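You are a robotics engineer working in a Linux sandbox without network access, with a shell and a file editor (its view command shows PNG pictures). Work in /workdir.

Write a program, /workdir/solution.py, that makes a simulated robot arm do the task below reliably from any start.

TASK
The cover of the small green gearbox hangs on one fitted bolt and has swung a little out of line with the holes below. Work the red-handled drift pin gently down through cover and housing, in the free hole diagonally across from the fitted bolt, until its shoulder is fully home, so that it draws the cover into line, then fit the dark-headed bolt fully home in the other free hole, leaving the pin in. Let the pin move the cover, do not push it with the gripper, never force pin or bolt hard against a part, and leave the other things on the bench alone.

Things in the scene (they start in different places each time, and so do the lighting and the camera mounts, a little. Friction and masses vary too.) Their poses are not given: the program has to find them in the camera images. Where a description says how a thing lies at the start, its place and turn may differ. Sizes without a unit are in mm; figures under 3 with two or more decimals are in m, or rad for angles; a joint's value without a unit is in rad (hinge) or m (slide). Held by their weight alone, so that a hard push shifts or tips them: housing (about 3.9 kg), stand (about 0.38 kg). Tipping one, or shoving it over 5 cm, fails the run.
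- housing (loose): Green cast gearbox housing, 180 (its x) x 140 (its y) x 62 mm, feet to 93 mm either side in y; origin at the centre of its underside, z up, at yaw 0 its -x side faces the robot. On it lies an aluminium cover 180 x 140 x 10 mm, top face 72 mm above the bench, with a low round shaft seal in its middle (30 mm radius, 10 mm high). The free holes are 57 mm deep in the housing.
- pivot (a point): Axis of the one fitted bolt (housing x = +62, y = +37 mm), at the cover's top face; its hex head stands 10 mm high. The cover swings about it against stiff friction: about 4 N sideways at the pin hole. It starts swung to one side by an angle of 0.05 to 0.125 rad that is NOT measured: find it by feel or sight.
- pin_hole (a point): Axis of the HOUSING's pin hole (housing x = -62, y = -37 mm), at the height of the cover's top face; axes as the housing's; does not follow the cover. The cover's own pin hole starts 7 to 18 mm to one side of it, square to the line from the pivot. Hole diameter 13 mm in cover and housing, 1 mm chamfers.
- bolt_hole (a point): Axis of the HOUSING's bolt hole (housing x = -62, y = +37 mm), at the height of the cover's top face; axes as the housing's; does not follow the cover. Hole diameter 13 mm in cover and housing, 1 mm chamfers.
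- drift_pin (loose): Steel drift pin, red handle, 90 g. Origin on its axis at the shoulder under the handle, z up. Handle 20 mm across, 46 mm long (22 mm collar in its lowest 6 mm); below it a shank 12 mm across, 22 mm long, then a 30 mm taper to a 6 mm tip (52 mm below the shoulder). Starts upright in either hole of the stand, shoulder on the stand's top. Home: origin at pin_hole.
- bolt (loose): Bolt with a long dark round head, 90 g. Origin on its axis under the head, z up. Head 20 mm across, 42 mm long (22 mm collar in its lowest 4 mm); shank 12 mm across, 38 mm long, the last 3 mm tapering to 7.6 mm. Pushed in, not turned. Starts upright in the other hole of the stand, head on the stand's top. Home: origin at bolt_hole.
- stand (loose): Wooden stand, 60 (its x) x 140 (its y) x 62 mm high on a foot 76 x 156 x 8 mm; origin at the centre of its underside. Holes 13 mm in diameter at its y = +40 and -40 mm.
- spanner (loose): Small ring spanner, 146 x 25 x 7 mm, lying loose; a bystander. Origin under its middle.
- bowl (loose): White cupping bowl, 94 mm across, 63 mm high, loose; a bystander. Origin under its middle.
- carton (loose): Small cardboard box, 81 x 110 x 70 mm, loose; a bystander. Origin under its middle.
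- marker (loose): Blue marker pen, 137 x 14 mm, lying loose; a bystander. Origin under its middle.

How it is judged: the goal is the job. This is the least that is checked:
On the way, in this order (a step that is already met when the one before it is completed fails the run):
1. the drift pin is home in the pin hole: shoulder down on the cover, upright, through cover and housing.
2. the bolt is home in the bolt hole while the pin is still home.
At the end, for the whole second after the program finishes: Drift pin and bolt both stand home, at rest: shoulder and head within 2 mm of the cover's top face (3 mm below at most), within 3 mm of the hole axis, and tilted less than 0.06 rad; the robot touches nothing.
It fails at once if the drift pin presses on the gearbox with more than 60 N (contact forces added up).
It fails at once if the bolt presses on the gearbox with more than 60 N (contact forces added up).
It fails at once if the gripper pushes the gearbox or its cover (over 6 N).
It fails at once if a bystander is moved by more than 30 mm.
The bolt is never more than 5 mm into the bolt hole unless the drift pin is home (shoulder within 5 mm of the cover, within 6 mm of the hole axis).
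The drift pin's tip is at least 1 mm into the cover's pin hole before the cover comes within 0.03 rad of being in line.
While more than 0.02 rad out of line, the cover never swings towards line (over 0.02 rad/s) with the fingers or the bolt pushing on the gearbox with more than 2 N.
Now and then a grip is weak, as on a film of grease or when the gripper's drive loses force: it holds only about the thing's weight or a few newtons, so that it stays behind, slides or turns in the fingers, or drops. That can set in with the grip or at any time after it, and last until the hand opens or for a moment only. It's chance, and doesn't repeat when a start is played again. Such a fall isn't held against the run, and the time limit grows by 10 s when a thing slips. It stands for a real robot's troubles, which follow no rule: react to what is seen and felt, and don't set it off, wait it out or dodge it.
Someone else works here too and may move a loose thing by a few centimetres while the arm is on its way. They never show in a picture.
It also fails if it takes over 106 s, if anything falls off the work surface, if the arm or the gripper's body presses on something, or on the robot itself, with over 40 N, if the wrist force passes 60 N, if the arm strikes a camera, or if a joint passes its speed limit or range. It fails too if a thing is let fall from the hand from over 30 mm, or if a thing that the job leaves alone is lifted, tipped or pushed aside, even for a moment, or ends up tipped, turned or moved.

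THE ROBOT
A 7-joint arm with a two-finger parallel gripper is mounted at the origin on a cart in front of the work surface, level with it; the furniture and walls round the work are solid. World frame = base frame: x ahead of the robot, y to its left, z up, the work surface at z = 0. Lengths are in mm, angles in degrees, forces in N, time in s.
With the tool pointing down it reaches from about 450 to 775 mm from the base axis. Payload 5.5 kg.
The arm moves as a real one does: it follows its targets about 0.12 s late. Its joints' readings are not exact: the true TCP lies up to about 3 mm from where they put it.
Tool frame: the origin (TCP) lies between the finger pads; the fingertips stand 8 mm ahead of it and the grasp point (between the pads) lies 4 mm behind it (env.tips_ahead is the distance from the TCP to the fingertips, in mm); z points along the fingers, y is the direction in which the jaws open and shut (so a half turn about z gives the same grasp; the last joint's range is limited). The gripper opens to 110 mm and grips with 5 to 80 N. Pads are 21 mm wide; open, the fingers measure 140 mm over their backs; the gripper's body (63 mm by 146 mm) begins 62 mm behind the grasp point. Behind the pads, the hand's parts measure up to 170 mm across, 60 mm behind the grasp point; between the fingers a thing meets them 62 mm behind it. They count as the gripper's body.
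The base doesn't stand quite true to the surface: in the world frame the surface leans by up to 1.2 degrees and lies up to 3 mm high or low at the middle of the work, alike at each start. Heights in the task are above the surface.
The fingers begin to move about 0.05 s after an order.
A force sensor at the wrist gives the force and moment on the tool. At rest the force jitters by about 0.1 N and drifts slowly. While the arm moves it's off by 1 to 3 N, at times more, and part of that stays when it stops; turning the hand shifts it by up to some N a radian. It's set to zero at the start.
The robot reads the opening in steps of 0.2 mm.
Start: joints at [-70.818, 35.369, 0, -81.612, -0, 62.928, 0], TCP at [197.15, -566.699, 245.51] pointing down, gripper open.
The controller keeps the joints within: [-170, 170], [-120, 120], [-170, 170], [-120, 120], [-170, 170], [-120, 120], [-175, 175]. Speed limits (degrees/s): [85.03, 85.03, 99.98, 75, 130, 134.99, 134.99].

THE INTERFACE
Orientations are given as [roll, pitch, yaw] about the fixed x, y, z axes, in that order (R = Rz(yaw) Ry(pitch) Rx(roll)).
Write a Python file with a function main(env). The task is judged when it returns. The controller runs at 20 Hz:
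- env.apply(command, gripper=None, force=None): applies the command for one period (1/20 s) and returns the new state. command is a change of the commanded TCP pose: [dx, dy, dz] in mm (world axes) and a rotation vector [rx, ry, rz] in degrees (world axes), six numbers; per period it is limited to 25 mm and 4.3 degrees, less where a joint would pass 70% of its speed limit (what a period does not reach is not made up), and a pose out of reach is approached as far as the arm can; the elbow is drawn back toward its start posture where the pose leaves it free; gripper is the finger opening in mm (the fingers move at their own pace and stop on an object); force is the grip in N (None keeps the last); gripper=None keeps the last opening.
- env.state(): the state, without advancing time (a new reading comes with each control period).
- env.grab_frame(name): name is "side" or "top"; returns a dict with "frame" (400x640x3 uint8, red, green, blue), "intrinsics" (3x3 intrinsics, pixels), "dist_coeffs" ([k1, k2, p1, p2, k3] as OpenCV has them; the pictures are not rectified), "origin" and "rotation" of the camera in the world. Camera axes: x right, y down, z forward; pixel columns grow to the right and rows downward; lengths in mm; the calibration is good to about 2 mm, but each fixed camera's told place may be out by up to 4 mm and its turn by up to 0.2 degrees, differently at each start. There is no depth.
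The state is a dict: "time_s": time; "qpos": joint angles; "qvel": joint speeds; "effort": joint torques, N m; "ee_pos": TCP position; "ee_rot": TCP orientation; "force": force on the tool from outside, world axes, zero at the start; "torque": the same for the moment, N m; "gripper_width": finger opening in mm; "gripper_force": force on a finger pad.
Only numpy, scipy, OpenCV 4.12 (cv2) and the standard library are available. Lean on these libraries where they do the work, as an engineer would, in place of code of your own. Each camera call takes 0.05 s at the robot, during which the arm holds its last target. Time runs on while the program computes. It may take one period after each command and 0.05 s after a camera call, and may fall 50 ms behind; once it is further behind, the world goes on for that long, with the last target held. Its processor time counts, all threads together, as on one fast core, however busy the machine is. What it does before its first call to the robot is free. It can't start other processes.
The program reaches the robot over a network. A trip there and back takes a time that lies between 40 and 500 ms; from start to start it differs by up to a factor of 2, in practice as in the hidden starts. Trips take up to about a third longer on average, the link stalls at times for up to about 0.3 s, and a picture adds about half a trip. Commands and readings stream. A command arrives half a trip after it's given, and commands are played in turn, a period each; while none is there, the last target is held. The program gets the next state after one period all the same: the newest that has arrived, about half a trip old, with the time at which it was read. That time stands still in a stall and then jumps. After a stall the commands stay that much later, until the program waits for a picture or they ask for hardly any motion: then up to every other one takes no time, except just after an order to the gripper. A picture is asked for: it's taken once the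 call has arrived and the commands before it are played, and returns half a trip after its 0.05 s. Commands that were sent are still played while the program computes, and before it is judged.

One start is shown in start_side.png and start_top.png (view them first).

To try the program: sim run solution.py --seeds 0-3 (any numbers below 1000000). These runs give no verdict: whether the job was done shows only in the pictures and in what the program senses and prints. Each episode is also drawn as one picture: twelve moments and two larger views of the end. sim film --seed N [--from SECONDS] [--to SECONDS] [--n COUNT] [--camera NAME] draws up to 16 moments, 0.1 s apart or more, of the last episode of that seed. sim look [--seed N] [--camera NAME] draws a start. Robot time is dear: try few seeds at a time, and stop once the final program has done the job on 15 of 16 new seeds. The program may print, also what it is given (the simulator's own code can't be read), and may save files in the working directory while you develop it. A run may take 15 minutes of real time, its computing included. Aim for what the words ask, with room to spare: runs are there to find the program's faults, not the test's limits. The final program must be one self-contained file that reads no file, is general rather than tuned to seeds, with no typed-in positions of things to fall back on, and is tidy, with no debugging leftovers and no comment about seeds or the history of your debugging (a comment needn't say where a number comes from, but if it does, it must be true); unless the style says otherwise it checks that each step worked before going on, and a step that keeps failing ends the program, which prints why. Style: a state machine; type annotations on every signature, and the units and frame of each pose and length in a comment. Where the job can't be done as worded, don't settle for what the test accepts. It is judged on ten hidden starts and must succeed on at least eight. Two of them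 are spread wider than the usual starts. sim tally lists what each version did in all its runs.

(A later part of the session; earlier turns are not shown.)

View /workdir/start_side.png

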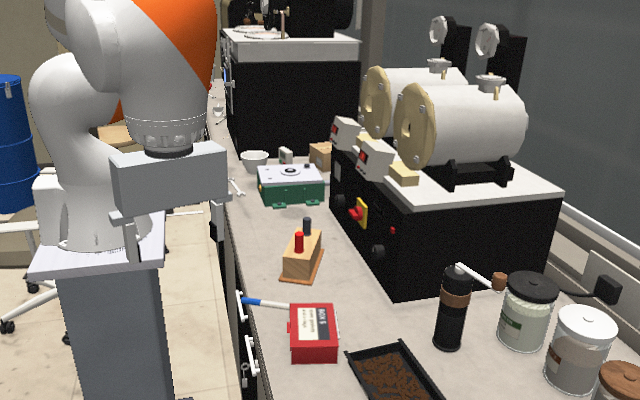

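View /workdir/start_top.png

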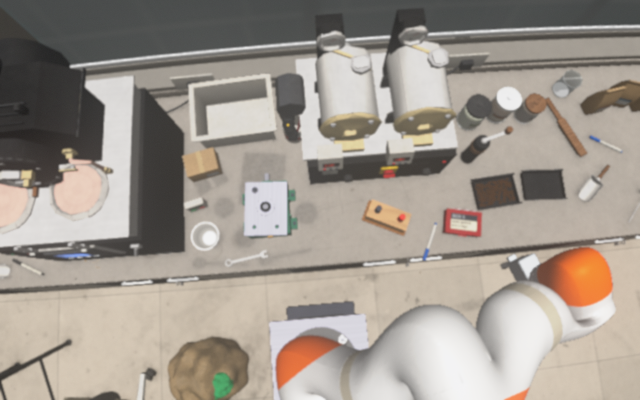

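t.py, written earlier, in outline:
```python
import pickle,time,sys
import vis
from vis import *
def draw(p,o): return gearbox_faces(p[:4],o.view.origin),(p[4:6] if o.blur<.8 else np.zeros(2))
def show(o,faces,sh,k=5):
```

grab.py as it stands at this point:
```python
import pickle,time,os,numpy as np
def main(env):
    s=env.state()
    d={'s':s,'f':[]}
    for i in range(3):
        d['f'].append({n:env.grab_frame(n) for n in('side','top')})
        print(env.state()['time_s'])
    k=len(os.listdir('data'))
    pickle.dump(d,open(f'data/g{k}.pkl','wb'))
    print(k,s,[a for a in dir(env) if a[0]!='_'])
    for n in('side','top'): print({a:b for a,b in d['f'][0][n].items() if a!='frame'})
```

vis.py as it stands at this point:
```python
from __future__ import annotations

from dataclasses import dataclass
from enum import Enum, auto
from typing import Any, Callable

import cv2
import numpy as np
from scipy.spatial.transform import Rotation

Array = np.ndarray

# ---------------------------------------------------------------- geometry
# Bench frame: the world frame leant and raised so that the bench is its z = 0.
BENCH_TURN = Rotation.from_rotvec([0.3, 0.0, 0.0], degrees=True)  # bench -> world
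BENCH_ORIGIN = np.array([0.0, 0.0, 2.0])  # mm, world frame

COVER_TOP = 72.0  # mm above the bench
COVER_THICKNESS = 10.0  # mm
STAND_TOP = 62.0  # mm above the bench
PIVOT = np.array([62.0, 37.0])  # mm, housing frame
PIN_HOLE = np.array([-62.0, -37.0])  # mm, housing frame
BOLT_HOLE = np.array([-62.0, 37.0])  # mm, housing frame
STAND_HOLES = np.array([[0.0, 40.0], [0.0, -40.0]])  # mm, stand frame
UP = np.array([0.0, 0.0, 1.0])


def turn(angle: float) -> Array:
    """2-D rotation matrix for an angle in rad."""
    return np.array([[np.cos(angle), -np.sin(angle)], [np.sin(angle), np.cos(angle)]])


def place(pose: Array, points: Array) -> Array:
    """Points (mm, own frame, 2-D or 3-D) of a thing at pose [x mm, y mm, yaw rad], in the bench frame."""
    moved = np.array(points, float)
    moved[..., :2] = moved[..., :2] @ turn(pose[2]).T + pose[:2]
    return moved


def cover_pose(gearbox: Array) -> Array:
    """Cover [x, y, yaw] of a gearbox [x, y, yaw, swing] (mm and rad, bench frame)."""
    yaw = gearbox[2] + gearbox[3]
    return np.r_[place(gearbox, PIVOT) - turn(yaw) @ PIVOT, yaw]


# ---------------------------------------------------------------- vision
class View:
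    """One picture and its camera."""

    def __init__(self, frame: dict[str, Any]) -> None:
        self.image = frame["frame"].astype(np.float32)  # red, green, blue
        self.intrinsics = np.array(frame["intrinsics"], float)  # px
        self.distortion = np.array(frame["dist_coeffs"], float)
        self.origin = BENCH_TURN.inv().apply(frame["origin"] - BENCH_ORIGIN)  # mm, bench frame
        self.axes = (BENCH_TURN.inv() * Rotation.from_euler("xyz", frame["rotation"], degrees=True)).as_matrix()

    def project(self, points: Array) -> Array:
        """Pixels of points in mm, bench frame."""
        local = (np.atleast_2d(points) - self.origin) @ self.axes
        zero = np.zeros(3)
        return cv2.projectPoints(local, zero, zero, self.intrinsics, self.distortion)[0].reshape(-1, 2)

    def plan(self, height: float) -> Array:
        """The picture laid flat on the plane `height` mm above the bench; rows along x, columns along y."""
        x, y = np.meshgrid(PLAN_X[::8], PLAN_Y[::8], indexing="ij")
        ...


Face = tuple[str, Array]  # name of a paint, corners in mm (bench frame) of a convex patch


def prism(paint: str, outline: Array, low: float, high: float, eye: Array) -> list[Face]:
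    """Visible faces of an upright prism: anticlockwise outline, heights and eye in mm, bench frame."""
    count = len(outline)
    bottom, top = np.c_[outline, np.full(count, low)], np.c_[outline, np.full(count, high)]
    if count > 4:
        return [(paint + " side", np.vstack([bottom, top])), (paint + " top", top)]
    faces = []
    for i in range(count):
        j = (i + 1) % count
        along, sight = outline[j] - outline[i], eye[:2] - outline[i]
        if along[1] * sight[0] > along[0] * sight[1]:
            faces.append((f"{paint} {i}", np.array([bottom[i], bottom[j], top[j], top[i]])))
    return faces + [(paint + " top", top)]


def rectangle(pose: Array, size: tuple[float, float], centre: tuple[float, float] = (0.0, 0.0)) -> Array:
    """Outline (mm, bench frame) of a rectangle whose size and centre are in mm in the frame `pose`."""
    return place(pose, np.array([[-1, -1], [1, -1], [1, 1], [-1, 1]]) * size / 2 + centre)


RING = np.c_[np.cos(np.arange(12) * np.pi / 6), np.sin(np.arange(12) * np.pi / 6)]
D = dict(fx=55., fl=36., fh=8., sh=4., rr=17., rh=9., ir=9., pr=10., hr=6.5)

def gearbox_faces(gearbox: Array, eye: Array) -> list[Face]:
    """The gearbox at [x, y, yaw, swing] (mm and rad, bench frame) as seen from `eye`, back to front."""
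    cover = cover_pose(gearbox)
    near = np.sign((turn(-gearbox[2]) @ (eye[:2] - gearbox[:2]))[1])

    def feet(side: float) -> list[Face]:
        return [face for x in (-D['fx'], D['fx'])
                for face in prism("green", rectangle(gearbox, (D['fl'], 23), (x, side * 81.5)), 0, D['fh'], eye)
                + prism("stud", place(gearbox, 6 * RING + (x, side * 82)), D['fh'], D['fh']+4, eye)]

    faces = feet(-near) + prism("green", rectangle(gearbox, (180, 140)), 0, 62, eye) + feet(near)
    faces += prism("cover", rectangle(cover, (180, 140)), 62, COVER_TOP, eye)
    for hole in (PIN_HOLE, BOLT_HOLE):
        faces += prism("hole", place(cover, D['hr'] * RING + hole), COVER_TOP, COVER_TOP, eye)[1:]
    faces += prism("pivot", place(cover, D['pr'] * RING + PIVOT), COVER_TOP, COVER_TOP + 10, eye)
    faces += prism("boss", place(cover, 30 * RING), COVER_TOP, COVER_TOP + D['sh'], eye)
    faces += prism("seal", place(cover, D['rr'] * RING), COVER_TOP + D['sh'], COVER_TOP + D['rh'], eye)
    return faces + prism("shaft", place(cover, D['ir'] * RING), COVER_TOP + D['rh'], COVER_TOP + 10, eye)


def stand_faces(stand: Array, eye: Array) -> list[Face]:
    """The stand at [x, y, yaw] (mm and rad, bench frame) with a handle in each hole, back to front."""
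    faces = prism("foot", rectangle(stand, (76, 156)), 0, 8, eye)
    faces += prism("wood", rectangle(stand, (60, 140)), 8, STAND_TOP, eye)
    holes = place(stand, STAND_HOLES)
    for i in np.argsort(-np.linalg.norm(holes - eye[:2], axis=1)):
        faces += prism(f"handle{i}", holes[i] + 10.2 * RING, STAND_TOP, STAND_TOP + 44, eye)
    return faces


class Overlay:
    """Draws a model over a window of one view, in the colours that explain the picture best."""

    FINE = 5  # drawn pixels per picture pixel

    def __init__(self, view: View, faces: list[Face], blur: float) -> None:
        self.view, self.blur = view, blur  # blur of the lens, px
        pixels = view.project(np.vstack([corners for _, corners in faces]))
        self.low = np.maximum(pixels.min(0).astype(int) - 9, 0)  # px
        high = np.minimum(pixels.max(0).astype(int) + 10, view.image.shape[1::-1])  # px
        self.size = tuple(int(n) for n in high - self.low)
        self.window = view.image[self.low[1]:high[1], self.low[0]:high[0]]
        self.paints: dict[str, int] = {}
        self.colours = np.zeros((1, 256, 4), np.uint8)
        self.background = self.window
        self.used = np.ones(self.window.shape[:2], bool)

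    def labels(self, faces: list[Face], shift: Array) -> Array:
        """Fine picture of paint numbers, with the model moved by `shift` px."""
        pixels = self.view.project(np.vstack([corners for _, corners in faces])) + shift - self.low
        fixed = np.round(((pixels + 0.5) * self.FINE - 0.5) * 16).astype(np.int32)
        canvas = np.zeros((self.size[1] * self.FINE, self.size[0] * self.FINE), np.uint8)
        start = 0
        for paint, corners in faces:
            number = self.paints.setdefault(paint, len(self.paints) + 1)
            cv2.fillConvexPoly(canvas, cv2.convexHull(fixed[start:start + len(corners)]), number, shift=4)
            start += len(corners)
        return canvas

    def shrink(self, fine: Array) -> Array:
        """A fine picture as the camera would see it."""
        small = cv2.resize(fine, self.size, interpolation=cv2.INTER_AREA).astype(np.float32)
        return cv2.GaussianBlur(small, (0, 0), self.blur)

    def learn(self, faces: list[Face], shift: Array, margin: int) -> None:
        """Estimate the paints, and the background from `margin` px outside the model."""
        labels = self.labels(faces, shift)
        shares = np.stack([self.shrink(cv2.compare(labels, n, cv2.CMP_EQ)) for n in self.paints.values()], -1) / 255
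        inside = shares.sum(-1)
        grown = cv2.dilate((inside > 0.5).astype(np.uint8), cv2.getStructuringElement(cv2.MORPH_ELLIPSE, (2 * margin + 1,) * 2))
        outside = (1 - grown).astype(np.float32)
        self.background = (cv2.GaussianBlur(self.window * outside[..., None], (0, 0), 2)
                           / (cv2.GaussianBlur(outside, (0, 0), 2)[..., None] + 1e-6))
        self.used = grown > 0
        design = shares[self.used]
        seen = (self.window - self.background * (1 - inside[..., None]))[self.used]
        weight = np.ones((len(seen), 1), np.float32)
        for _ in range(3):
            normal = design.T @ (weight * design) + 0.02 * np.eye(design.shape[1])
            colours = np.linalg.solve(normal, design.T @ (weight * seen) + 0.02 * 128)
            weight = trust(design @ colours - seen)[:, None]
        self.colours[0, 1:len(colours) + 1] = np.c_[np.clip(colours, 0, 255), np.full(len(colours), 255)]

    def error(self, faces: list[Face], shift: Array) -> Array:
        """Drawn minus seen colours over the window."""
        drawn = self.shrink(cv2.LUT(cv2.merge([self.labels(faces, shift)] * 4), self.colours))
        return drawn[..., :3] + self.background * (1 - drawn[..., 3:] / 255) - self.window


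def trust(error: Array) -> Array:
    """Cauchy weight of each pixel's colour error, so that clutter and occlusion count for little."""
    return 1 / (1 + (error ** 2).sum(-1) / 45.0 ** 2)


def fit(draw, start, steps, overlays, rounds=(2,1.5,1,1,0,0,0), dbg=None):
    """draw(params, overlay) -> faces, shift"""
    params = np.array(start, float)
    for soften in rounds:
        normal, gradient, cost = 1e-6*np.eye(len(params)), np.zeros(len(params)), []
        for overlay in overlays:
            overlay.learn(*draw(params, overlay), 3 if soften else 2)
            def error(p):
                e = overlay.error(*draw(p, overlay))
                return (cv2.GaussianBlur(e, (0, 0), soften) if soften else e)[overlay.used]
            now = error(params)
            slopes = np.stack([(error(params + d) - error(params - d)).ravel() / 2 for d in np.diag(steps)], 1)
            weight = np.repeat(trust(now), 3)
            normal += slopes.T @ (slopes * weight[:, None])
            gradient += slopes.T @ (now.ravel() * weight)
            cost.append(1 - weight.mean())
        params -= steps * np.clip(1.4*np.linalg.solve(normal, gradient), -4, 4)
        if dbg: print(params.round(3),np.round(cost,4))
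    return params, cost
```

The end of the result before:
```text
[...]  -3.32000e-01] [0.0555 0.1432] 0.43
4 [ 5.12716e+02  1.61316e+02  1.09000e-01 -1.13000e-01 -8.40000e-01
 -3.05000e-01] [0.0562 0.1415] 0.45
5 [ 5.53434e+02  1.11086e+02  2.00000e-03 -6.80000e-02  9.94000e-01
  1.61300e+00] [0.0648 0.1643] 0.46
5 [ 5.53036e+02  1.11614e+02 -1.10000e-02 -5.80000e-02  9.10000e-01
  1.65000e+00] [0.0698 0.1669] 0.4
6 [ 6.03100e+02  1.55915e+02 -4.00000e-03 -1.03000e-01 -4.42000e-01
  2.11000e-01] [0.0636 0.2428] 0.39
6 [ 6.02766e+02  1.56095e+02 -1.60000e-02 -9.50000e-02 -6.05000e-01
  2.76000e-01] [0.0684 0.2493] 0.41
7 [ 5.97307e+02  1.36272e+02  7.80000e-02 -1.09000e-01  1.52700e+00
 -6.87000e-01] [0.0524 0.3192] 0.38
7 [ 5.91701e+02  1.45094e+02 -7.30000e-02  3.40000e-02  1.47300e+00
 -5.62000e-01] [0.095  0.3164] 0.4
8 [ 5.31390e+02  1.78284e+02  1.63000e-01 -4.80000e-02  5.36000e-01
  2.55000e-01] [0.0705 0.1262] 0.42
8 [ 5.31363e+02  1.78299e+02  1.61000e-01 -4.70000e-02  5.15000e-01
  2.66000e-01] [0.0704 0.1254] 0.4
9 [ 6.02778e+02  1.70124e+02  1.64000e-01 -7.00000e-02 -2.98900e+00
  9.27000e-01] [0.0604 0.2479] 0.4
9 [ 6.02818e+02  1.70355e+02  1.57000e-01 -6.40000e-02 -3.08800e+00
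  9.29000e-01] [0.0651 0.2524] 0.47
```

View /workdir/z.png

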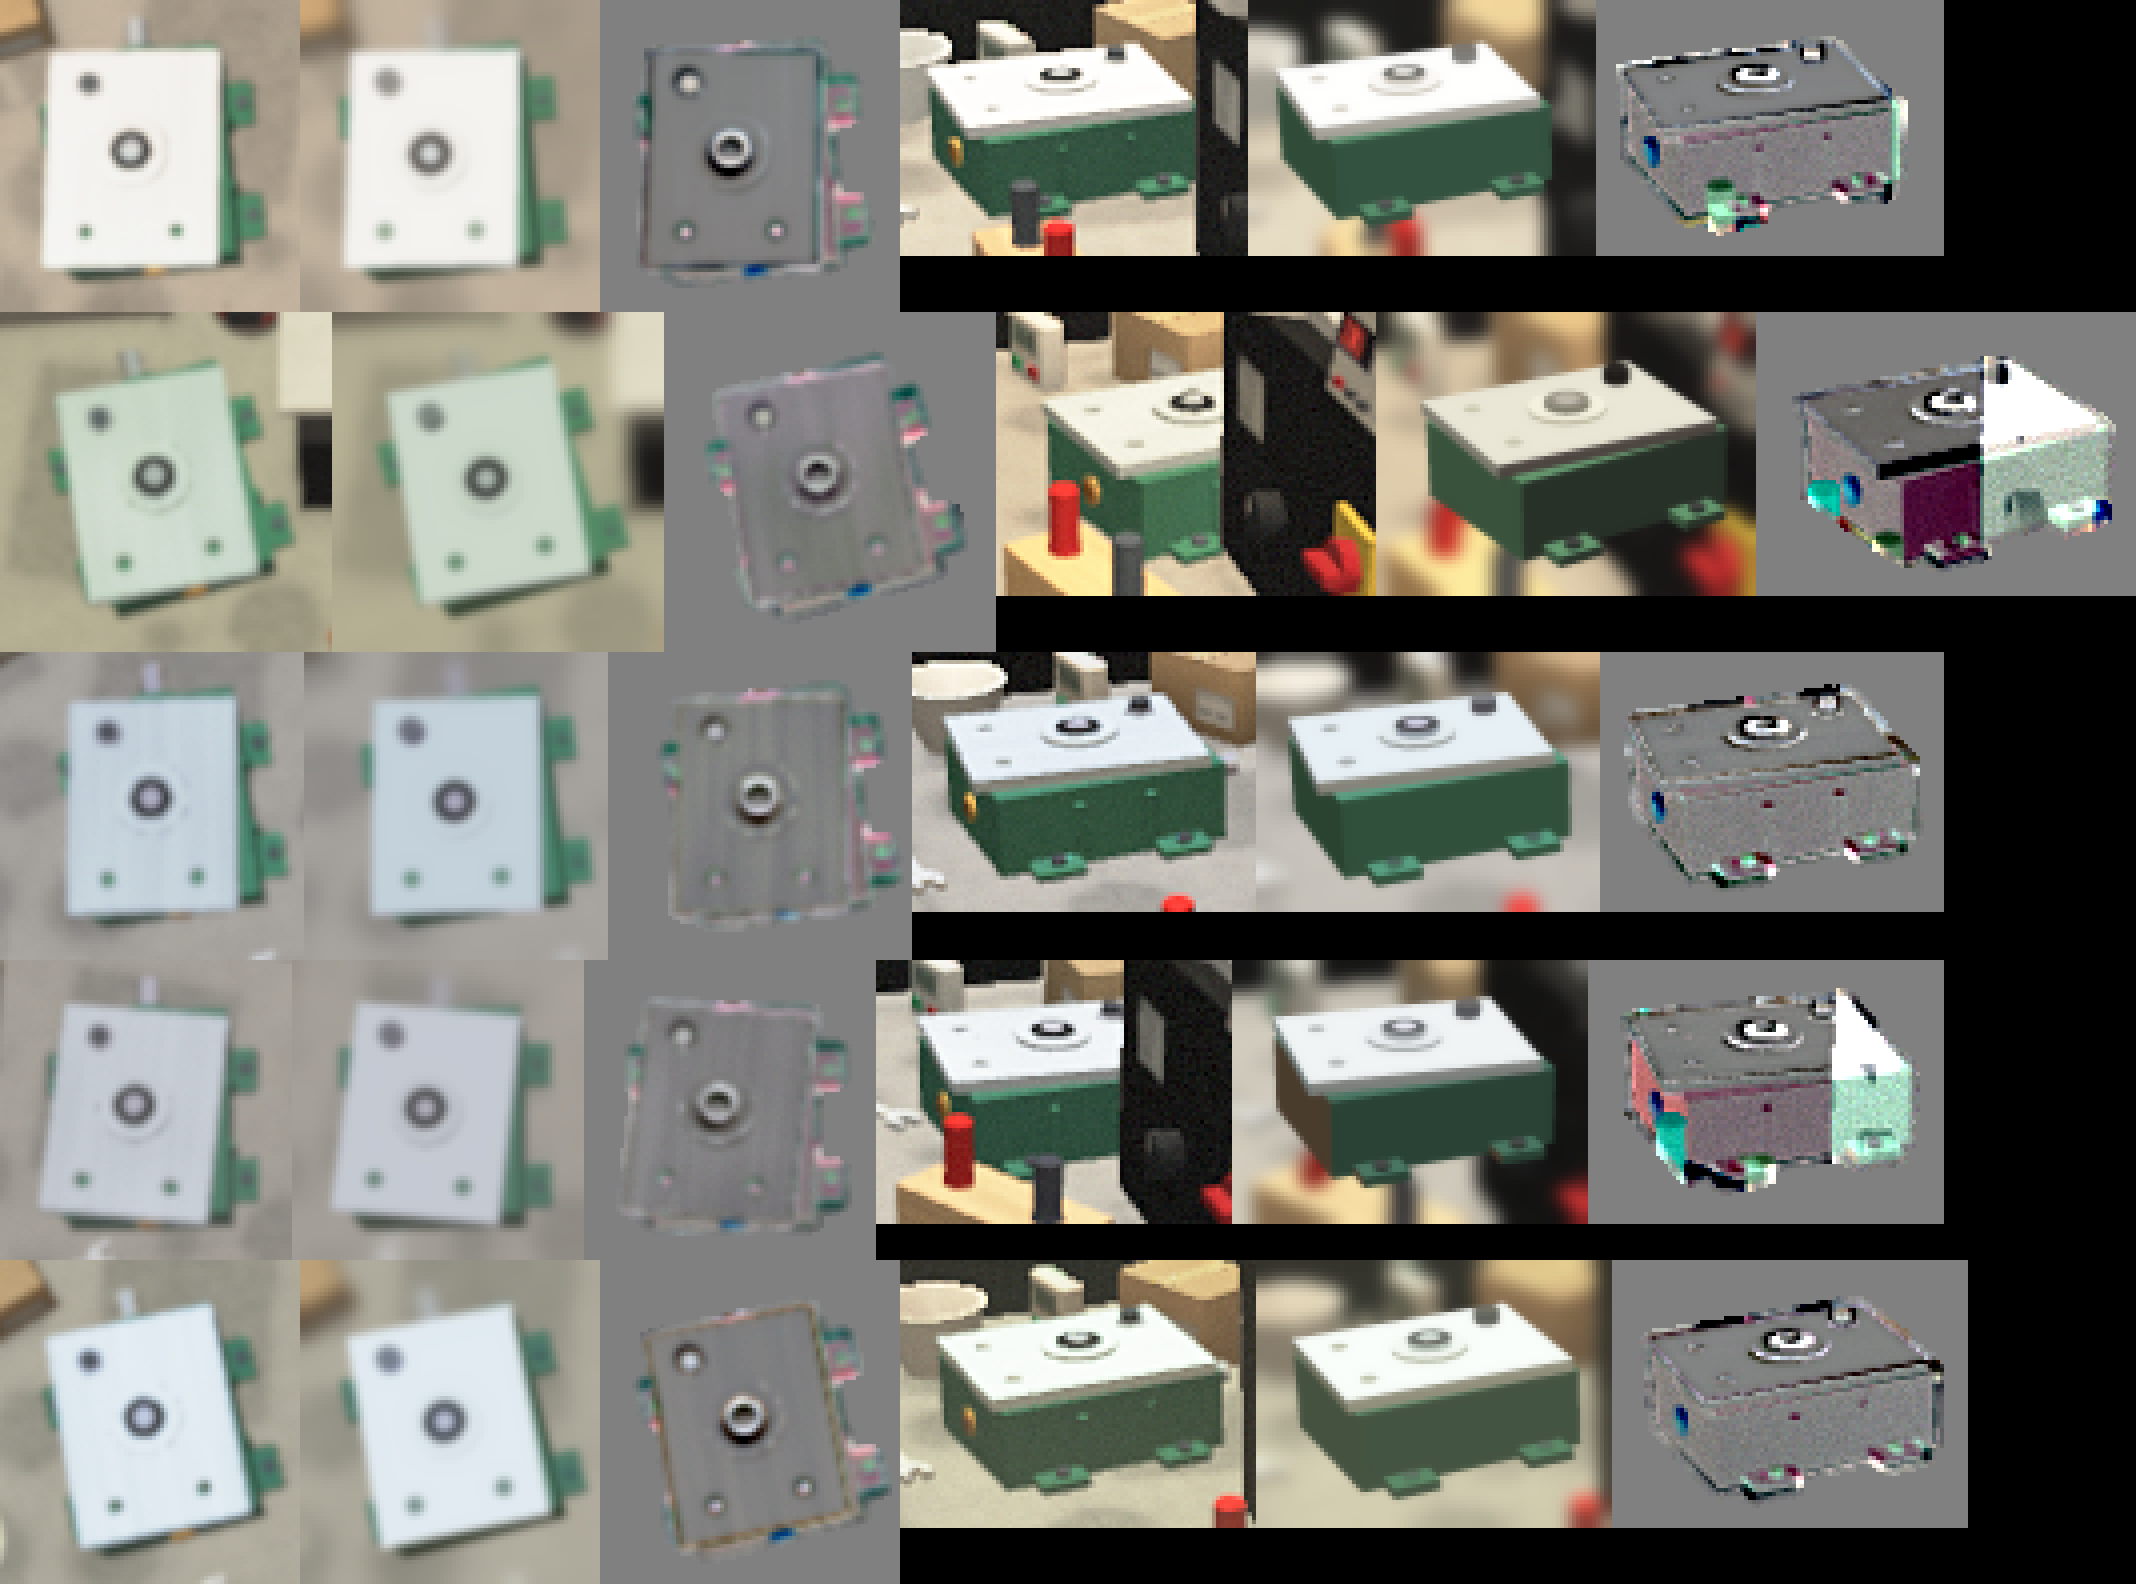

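```bash
cd /workdir; cat > t2.py <<'E'
import pickle,vis
from vis import *
from t import show,montage
np.set_printoptions(suppress=True,linewidth=170)
res=pickle.load(open('res.pkl','rb'))
names=list(D);D.update(fx=52,fl=32,sh=6,rh=10,pr=9)
D0=np.array([D[n] for n in names]);rows=[];allp=[]
src=open('vis.py').read()
for k in(0,2,3,4,8):
    d=pickle.load(open(f'data/g{k}.pkl','rb'))['f']
    fr={n:dict(d[0][n],frame=np.mean([x[n]['frame'] for x in d],0)) for n in('top','side')}
    top,side=View(fr['top']),View(fr['side'])
    def draw(p,o):
        D.update(zip(names,p[6:6+len(names)]))
        f=gearbox_faces(p[:4],o.view.origin)
        Rm=Rotation.from_rotvec([p[-2],p[-1],0],degrees=True).as_matrix();c=np.r_[p[:2],50]
        f=[(n,(v+[0,0,2*(n.startswith('shaft'))]-c)@Rm.T+c) for n,v in f]
        return f,(p[4:6] if o.blur<.6 else np.zeros(2))
    p=np.r_[res[k],D0,0,0]
    ov=[Overlay(w,gearbox_faces(p,w.origin),b) for w,b in((top,.9),(side,.4))]
    p,c=fit(draw,p,np.r_[1.2,1.2,.015,.015,.4,.4,np.full(len(names),1.),.7,.7],ov,rounds=(1,1,1,1,0,0,0,0,0,0))
    print(k,p.round(3),np.round(c,3));allp.append(p)
    for o,bs in zip(ov,((.7,.8,.9,1,1.1),(.2,.3,.4,.5))):
        b0=o.blur;dr=draw(p,o);r=[]
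        for b in bs: o.blur=b;o.learn(*dr,2);r.append(1-trust(o.error(*dr)[o.used]).mean())
        o.blur=b0;o.learn(*dr,2);print('   blur',np.round(r,4))
    rows.append([show(o,*draw(p,o),k=4) for o in ov])
print(dict(zip(names+['rx','ry'],np.median(allp,0)[6:].round(2))));montage(rows)
E
OMP_NUM_THREADS=1 python3 t2.py
```

View /workdir/z.png

```text
0 [568.81  207.196   0.11   -0.093  -1.281   0.879  50.155  35.886   9.376   6.857  15.257  14.929   9.878   7.167   4.406   0.838   0.765] [0.056 0.132]
   blur [0.0564 0.0541 0.0554 0.0604 0.0682]
   blur [0.1336 0.1334 0.1321 0.1371]
2 [559.434 196.584   0.044  -0.109   0.732   1.459  49.832  36.024   8.951   5.549  15.811  12.189   9.627   7.58    5.217   0.304   0.799] [0.045 0.114]
   blur [0.0463 0.0434 0.0446 0.0486 0.054 ]
   blur [0.1158 0.1155 0.1146 0.1186]
3 [520.882 198.811  -0.252  -0.07   -1.415  -0.715  50.148  38.128   8.71    5.292  16.029   8.347   9.531   7.896   5.392   0.41    0.453] [0.05  0.106]
   blur [0.0529 0.0495 0.0497 0.0523 0.0573]
   blur [0.1047 0.1045 0.1037 0.1079]
4 [512.642 160.996   0.117  -0.115  -0.741  -0.366  49.572  36.085   8.131   5.932  15.757  14.483  10.164   7.914   5.487   0.393   0.823] [0.034 0.112]
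   blur [0.0414 0.0366 0.0341 0.0352 0.0394]
   blur [0.116  0.1154 0.1121 0.1121]
8 [531.255 178.244   0.166  -0.047   0.587   0.234  49.77   35.838   8.647   5.768  15.207  15.076   9.83    7.962   5.133   0.494   0.766] [0.045 0.098]
   blur [0.0491 0.0447 0.0441 0.048  0.0556]
   blur [0.1032 0.1025 0.0981 0.0978]
{'fx': np.float64(49.83), 'fl': np.float64(36.02), 'fh': np.float64(8.71), 'sh': np.float64(5.77), 'rr': np.float64(15.76), 'rh': np.float64(14.48), 'ir': np.float64(9.83), 'pr': np.float64(7.9), 'hr': np.float64(5.22), 'rx': np.float64(0.41), 'ry': np.float64(0.77)}
```

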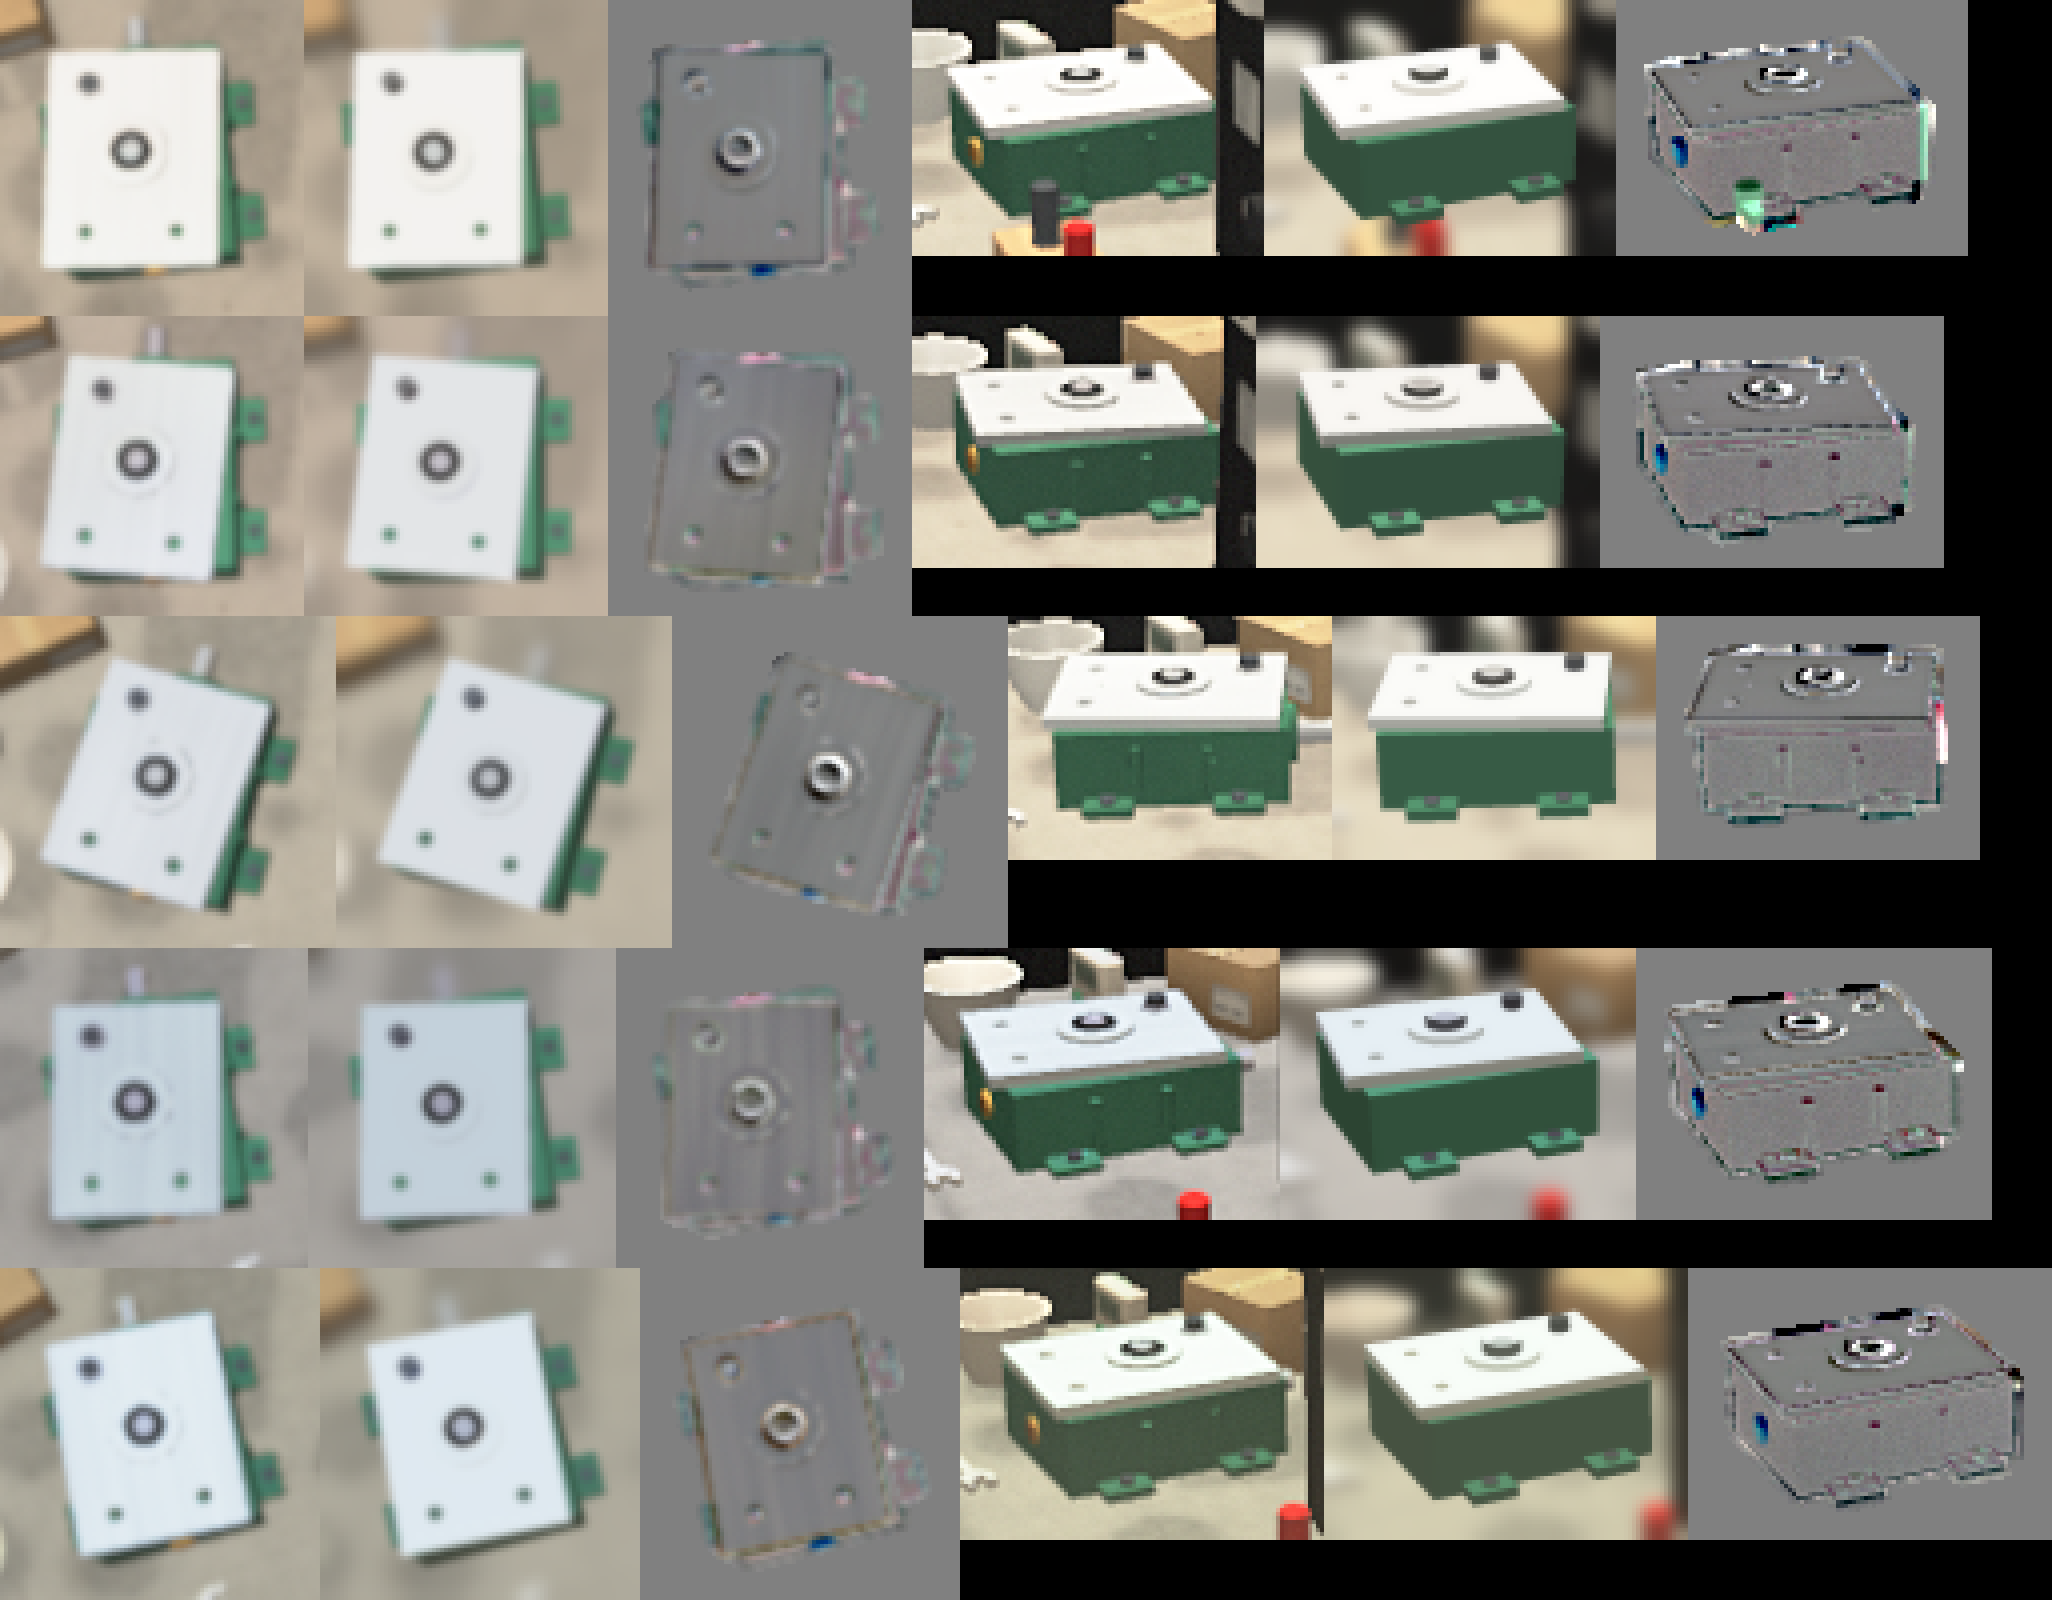

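```bash
cd /workdir; python3 - <<'E'
s=open('vis.py').read()
s=s.replace("[0.3, 0.0, 0.0], degrees","[0.35, 0.7, 0.0], degrees").replace("[0.0, 0.0, 2.0]","[0.0, 0.0, 7.9]")
a=s.index("class View:");b=s.index("Face = tuple")
s=s[:a]+'''PLAN_STEP = 3.0  # mm per cell of a plan
PLAN_X = np.arange(300.0, 830.0, PLAN_STEP)  # mm, bench frame: what the arm can reach, and a border
PLAN_Y = np.arange(-560.0, 560.0, PLAN_STEP)  # mm, bench frame
BENCH_GREY = 170.0  # pictures are balanced so that the bench has this grey


class View:
    """One white-balanced picture and its camera."""

    def __init__(self, frame: dict[str, Any], blur: float) -> None:
        self.blur = blur  # px, of the lens
        self.intrinsics = np.array(frame["intrinsics"], float)  # px
        self.distortion = np.array(frame["dist_coeffs"], float)
        self.origin = BENCH_TURN.inv().apply(frame["origin"] - BENCH_ORIGIN)  # mm, bench frame
        self.axes = (BENCH_TURN.inv() * Rotation.from_euler("xyz", frame["rotation"], degrees=True)).as_matrix()
        self.image = frame["frame"].astype(np.float32)  # red, green, blue

    def project(self, points: Array) -> Array:
        """Pixels of points in mm, bench frame."""
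        local = (np.atleast_2d(points) - self.origin) @ self.axes
        zero = np.zeros(3)
        return cv2.projectPoints(local, zero, zero, self.intrinsics, self.distortion)[0].reshape(-1, 2)

    def sample(self, points: Array) -> Array:
        """Colours seen at a 2-D array of points in mm, bench frame."""
        pixels = self.project(points.reshape(-1, 3)).reshape(*points.shape[:2], 2).astype(np.float32)
        return cv2.remap(self.image, pixels, None, cv2.INTER_LINEAR)

    def plan(self, height: float) -> Array:
        """The picture laid on the plane `height` mm above the bench; rows are PLAN_X, columns PLAN_Y."""
        x, y = np.meshgrid(PLAN_X, PLAN_Y, indexing="ij")
        return self.sample(np.dstack([x, y, np.full_like(x, height)]))

    def white_balance(self) -> Array:
        """Gains that turn the bench grey, from the brighter half of what is seen in the arm's reach."""
        x, y = np.meshgrid(np.arange(400.0, 600.0, 10), np.arange(-400.0, 300.0, 10))
        colours = self.sample(np.dstack([x, y, 0 * x])).reshape(-1, 3)
        return (BENCH_GREY / np.median(colours[colours.sum(1) > np.percentile(colours.sum(1), 30)], 0)).astype(np.float32)


'''+s[b:]
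s=s.replace("D = dict(fx=55., fl=36., fh=8., sh=4., rr=17., rh=9., ir=9., pr=10., hr=6.5)","D = dict(fx=50., fl=36., fh=8., sh=6., rr=16.5, rh=9., ir=9., pr=8., hr=5.5)")
s=s.replace("def __init__(self, view: View, faces: list[Face], blur: float) -> None:\n        self.view, self.blur = view, blur  # blur of the lens, px","def __init__(self, view: View, faces: list[Face], foreign: Callable[[Array], Array]) -> None:\n        self.view, self.blur = view, view.blur")
s=s.replace("        self.paints: dict","        self.own = ~foreign(self.window)\n        self.paints: dict").replace("self.used = grown > 0","self.used = (grown > 0) & self.own")
s=s.replace("outside = (1 - grown).astype(np.float32)","outside = ((grown == 0) & self.own).astype(np.float32) + 1e-4 * (grown == 0).astype(np.float32)").replace("[..., None] + 1e-6","[..., None] + 1e-12")
s=s.replace("np.clip(colours, 0, 255)","np.clip(colours / 1.5, 0, 255)").replace("return drawn[..., :3] +","return 1.5 * drawn[..., :3] +")
s+='''

def black(window: Array) -> Array:
    """Large black areas."""
    dark = (window.max(-1) < 75) & (window[..., 1] - window[..., 0] < 12)
    return cv2.dilate(cv2.morphologyEx(dark.astype(np.uint8), cv2.MORPH_OPEN, np.ones((4, 4))), np.ones((5, 5))) > 0


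def not_gearbox(window: Array) -> Array:
    warm = (window[..., 0] - window[..., 2] > 35).astype(np.uint8)
    return black(window) | (cv2.dilate(warm, np.ones((3, 3))) > 0)


def not_stand(window: Array) -> Array:
    green = (window[..., 1] - window[..., 0] > 15).astype(np.uint8)
    return cv2.dilate(green, np.ones((3, 3))) > 0


def peak(plan: Array, template: Array) -> tuple[float, Array]:
    """Best match of a square template in a plan: its score and its place in mm, bench frame."""
    _, score, _, (column, row) = cv2.minMaxLoc(cv2.matchTemplate(plan, template.astype(np.float32), cv2.TM_CCOEFF_NORMED))
    half = len(template) // 2
    return score, np.array([PLAN_X[row + half], PLAN_Y[column + half]])


def template_grid(half: int) -> Array:
    """Offsets in mm, bench axes, of the cells of a template."""
    steps = np.arange(-half, half + 1) * PLAN_STEP
    return np.dstack(np.meshgrid(steps, steps, indexing="ij"))


def spot_cover(top: View) -> tuple[float, Array]:
    """Score and rough [x, y, yaw] (mm and rad, bench frame) of the cover: its seal, then its three dark spots."""
    radius = np.linalg.norm(template_grid(14), axis=-1)
    ring = cv2.GaussianBlur(((radius < 9) | (radius > 16.5)).astype(np.float32), (0, 0), 1)
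    score, centre = peak(top.plan(COVER_TOP + 9).mean(-1), ring)
    yaws = np.radians(np.arange(-180, 180))
    marks = np.array([np.r_[PIVOT, COVER_TOP + 8], np.r_[PIN_HOLE, COVER_TOP], np.r_[BOLT_HOLE, COVER_TOP]])
    around = np.vstack([marks + np.r_[14 * way, 0] for way in RING[::3]] + [marks])
    grey = top.sample(np.array([place(np.r_[centre, yaw], around) for yaw in yaws])).mean(-1).reshape(-1, 5, 3)
    contrast = np.clip(grey[:, :4].min(1) - grey[:, 4], 0, None)
    return score, np.r_[centre, yaws[np.sqrt(contrast).sum(1).argmax()]]


def spot_stand(top: View) -> tuple[float, Array]:
    """Score and rough [x, y, yaw] (mm and rad, bench frame) of the stand, from the yellow of its top."""
    plan = top.plan(STAND_TOP)
    yellow = np.clip(plan[..., 1] - plan[..., 2], 0, 45)
    best = (-1.0, np.zeros(3))
    for yaw in np.radians(np.arange(-90, 90, 6)):
        local = np.abs(template_grid(30) @ turn(yaw))
        shape = (local < (30, 70)).all(-1) & (np.linalg.norm(local - STAND_HOLES[0], axis=-1) > 10)
        score, centre = peak(yellow, cv2.GaussianBlur(shape.astype(np.float32), (0, 0), 1.2))
        best = max(best, (score, np.r_[centre, yaw]), key=lambda found: found[0])
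    return best
'''
open('vis.py','w').write(s)
E
cat > t3.py <<'E'
import pickle,time
from vis import *
from t import show,montage
np.set_printoptions(suppress=True,linewidth=170)
rows=[]
for k in range(10):
    d=pickle.load(open(f'data/g{k}.pkl','rb'))['f'][0];top,side=View(d['top'],.85),View(d['side'],.4)
    for v in(top,side):v.image*=v.white_balance()
    t=time.time();sc,c=spot_cover(top);ss,st=spot_stand(top);t=time.time()-t
    def dg(p,o): return gearbox_faces(p[:4],o.view.origin),(p[4:6] if o.blur<.8 else np.zeros(2))
    def ds(p,o): return stand_faces(p[:3],o.view.origin),(p[3:5] if o.blur<.8 else np.zeros(2))
    print(k,round(sc,2),c.round(2),round(ss,2),st.round(2),round(t,2))
    out=[]
    for sw in(-.09,.09):
        p=np.r_[place(c,PIVOT)-turn(c[2]-sw)@PIVOT,c[2]-sw,sw,0,0]
        ov=[Overlay(w,gearbox_faces(p,w.origin),not_gearbox) for w in(top,side)]
        p,cost=fit(dg,p,np.array([1.2,1.2,.015,.015,.4,.4]),ov)
        print('    ',p.round(3),np.round(cost,3));out.append((sum(cost),p,ov))
    _,p,ov=min(out,key=lambda a:a[0])
    q=np.r_[st,0,0];os=[Overlay(w,stand_faces(q,w.origin),not_stand) for w in(top,side)]
    q,cost=fit(ds,q,np.array([1.2,1.2,.015,.4,.4]),os);print('    stand',q.round(3),np.round(cost,3),[os[1].colours[0,os[1].paints[f'handle{i} side'],:3]*1.5 for i in(0,1)])
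    if k in(0,1,5,7,8):rows.append([show(ov[1],*dg(p,ov[1]),k=3)]+[show(o,*ds(q,o),k=3) for o in os])
montage(rows)
E
OMP_NUM_THREADS=1 python3 t3.py
```

View /workdir/z.png

```text
0 0.97 [567.   214.     0.03] 0.89 [471. -92.   0.] 0.09
     [568.951 207.832   0.105  -0.09   -1.379   0.846] [0.048 0.073]
     [568.936 207.996   0.106  -0.09   -1.355   0.871] [0.048 0.073]
    stand [471.412 -94.48    0.015  -1.297   0.693] [0.04 0.08] [array([48. , 51. , 55.5]), array([109.5,  28.5,  28.5])]
1 0.94 [612.   109.     0.16] 0.93 [ 480.   -113.      0.31] 0.09
     [615.989 104.994   0.265  -0.096   2.558   1.489] [0.046 0.09 ]
     [615.952 105.035   0.264  -0.095   2.598   1.488] [0.047 0.092]
    stand [ 480.134 -113.688    0.275    2.992    1.658] [0.028 0.067] [array([142.5,  34.5,  36. ]), array([61.5, 64.5, 73.5])]
2 0.98 [558.   202.    -0.05] 0.89 [ 504.  -257.    -0.1] 0.07
     [559.197 196.776   0.042  -0.107   0.691   1.281] [0.042 0.08 ]
     [559.22  196.992   0.041  -0.106   0.662   1.301] [0.044 0.078]
    stand [ 503.614 -257.898   -0.155    0.472    0.799] [0.038 0.099] [array([96. , 22.5, 22.5]), array([43.5, 45. , 49.5])]
3 0.98 [522.   202.    -0.31] 1.0 [429.   328.    -0.31] 0.08
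     [520.432 198.744  -0.252  -0.07   -1.441  -0.692] [0.047 0.081]
     [520.491 198.755  -0.252  -0.07   -1.455  -0.687] [0.047 0.081]
    stand [426.231 315.55   -0.284  -1.135  -4.257] [0.228 0.236] [array([25.5, 25.5, 28.5]), array([139.5, 141. , 148.5])]
4 0.98 [510.   169.     0.02] 0.89 [ 465.   -242.     -0.52] 0.08
     [512.169 161.265   0.115  -0.115  -0.725  -0.36 ] [0.041 0.087]
     [512.17  161.219   0.114  -0.115  -0.727  -0.357] [0.04  0.087]
    stand [ 466.459 -242.707   -0.532    0.136   -0.018] [0.044 0.104] [array([114. ,  24. ,  22.5]), array([43.5, 43.5, 45. ])]
5 0.97 [552.   115.    -0.05] 0.9 [ 447.   -245.      0.63] 0.08
     [552.801 110.942   0.008  -0.071   1.195   1.433] [0.048 0.076]
     [552.8   110.998   0.008  -0.072   1.191   1.442] [0.048 0.077]
    stand [ 447.862 -245.499    0.634    2.446    2.292] [0.056 0.069] [array([60. , 61.5, 61.5]), array([111. ,  43.5,  42. ])]
6 0.96 [603.   163.    -0.09] 0.91 [ 462.   -215.     -0.42] 0.08
     [602.46  156.04   -0.006  -0.099  -0.379  -0.064] [0.045 0.089]
     [602.424 156.05   -0.006  -0.099  -0.356  -0.057] [0.045 0.089]
    stand [ 462.79  -215.263   -0.409   -0.662   -0.116] [0.036 0.075] [array([51. , 52.5, 57. ]), array([118.5,  34.5,  33. ])]
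7 0.96 [594.   142.    -0.02] 0.91 [ 489.   -104.      0.52] 0.08
     [596.886 136.442   0.081  -0.108   1.613  -0.967] [0.037 0.08 ]
     [596.75  136.602   0.079  -0.106   1.645  -0.951] [0.038 0.079]
    stand [ 490.182 -105.271    0.547    1.368   -1.191] [0.028 0.074] [array([105. ,  24. ,  22.5]), array([42., 42., 48.])]
8 0.98 [531.   181.     0.14] 0.76 [ 534. -224.    0.] 0.08
     [530.877 178.752   0.163  -0.045   0.581   0.248] [0.044 0.071]
     [530.87  178.826   0.162  -0.044   0.59    0.253] [0.044 0.071]
    stand [ 537.505 -226.51    -0.019    0.79     0.076] [0.054 0.112] [array([109.5,  48. ,  46.5]), array([60., 57., 57.])]
9 0.95 [603.   175.     0.12] 0.9 [ 477.   -110.     -0.52] 0.07
     [602.295 170.268   0.164  -0.069  -2.987   0.681] [0.04 0.07]
     [602.287 170.205   0.164  -0.069  -2.988   0.666] [0.04  0.071]
    stand [ 479.11  -110.075   -0.491   -3.016    0.767] [0.03 0.07] [array([103.5,  45. ,  43.5]), array([63. , 61.5, 64.5])]
```

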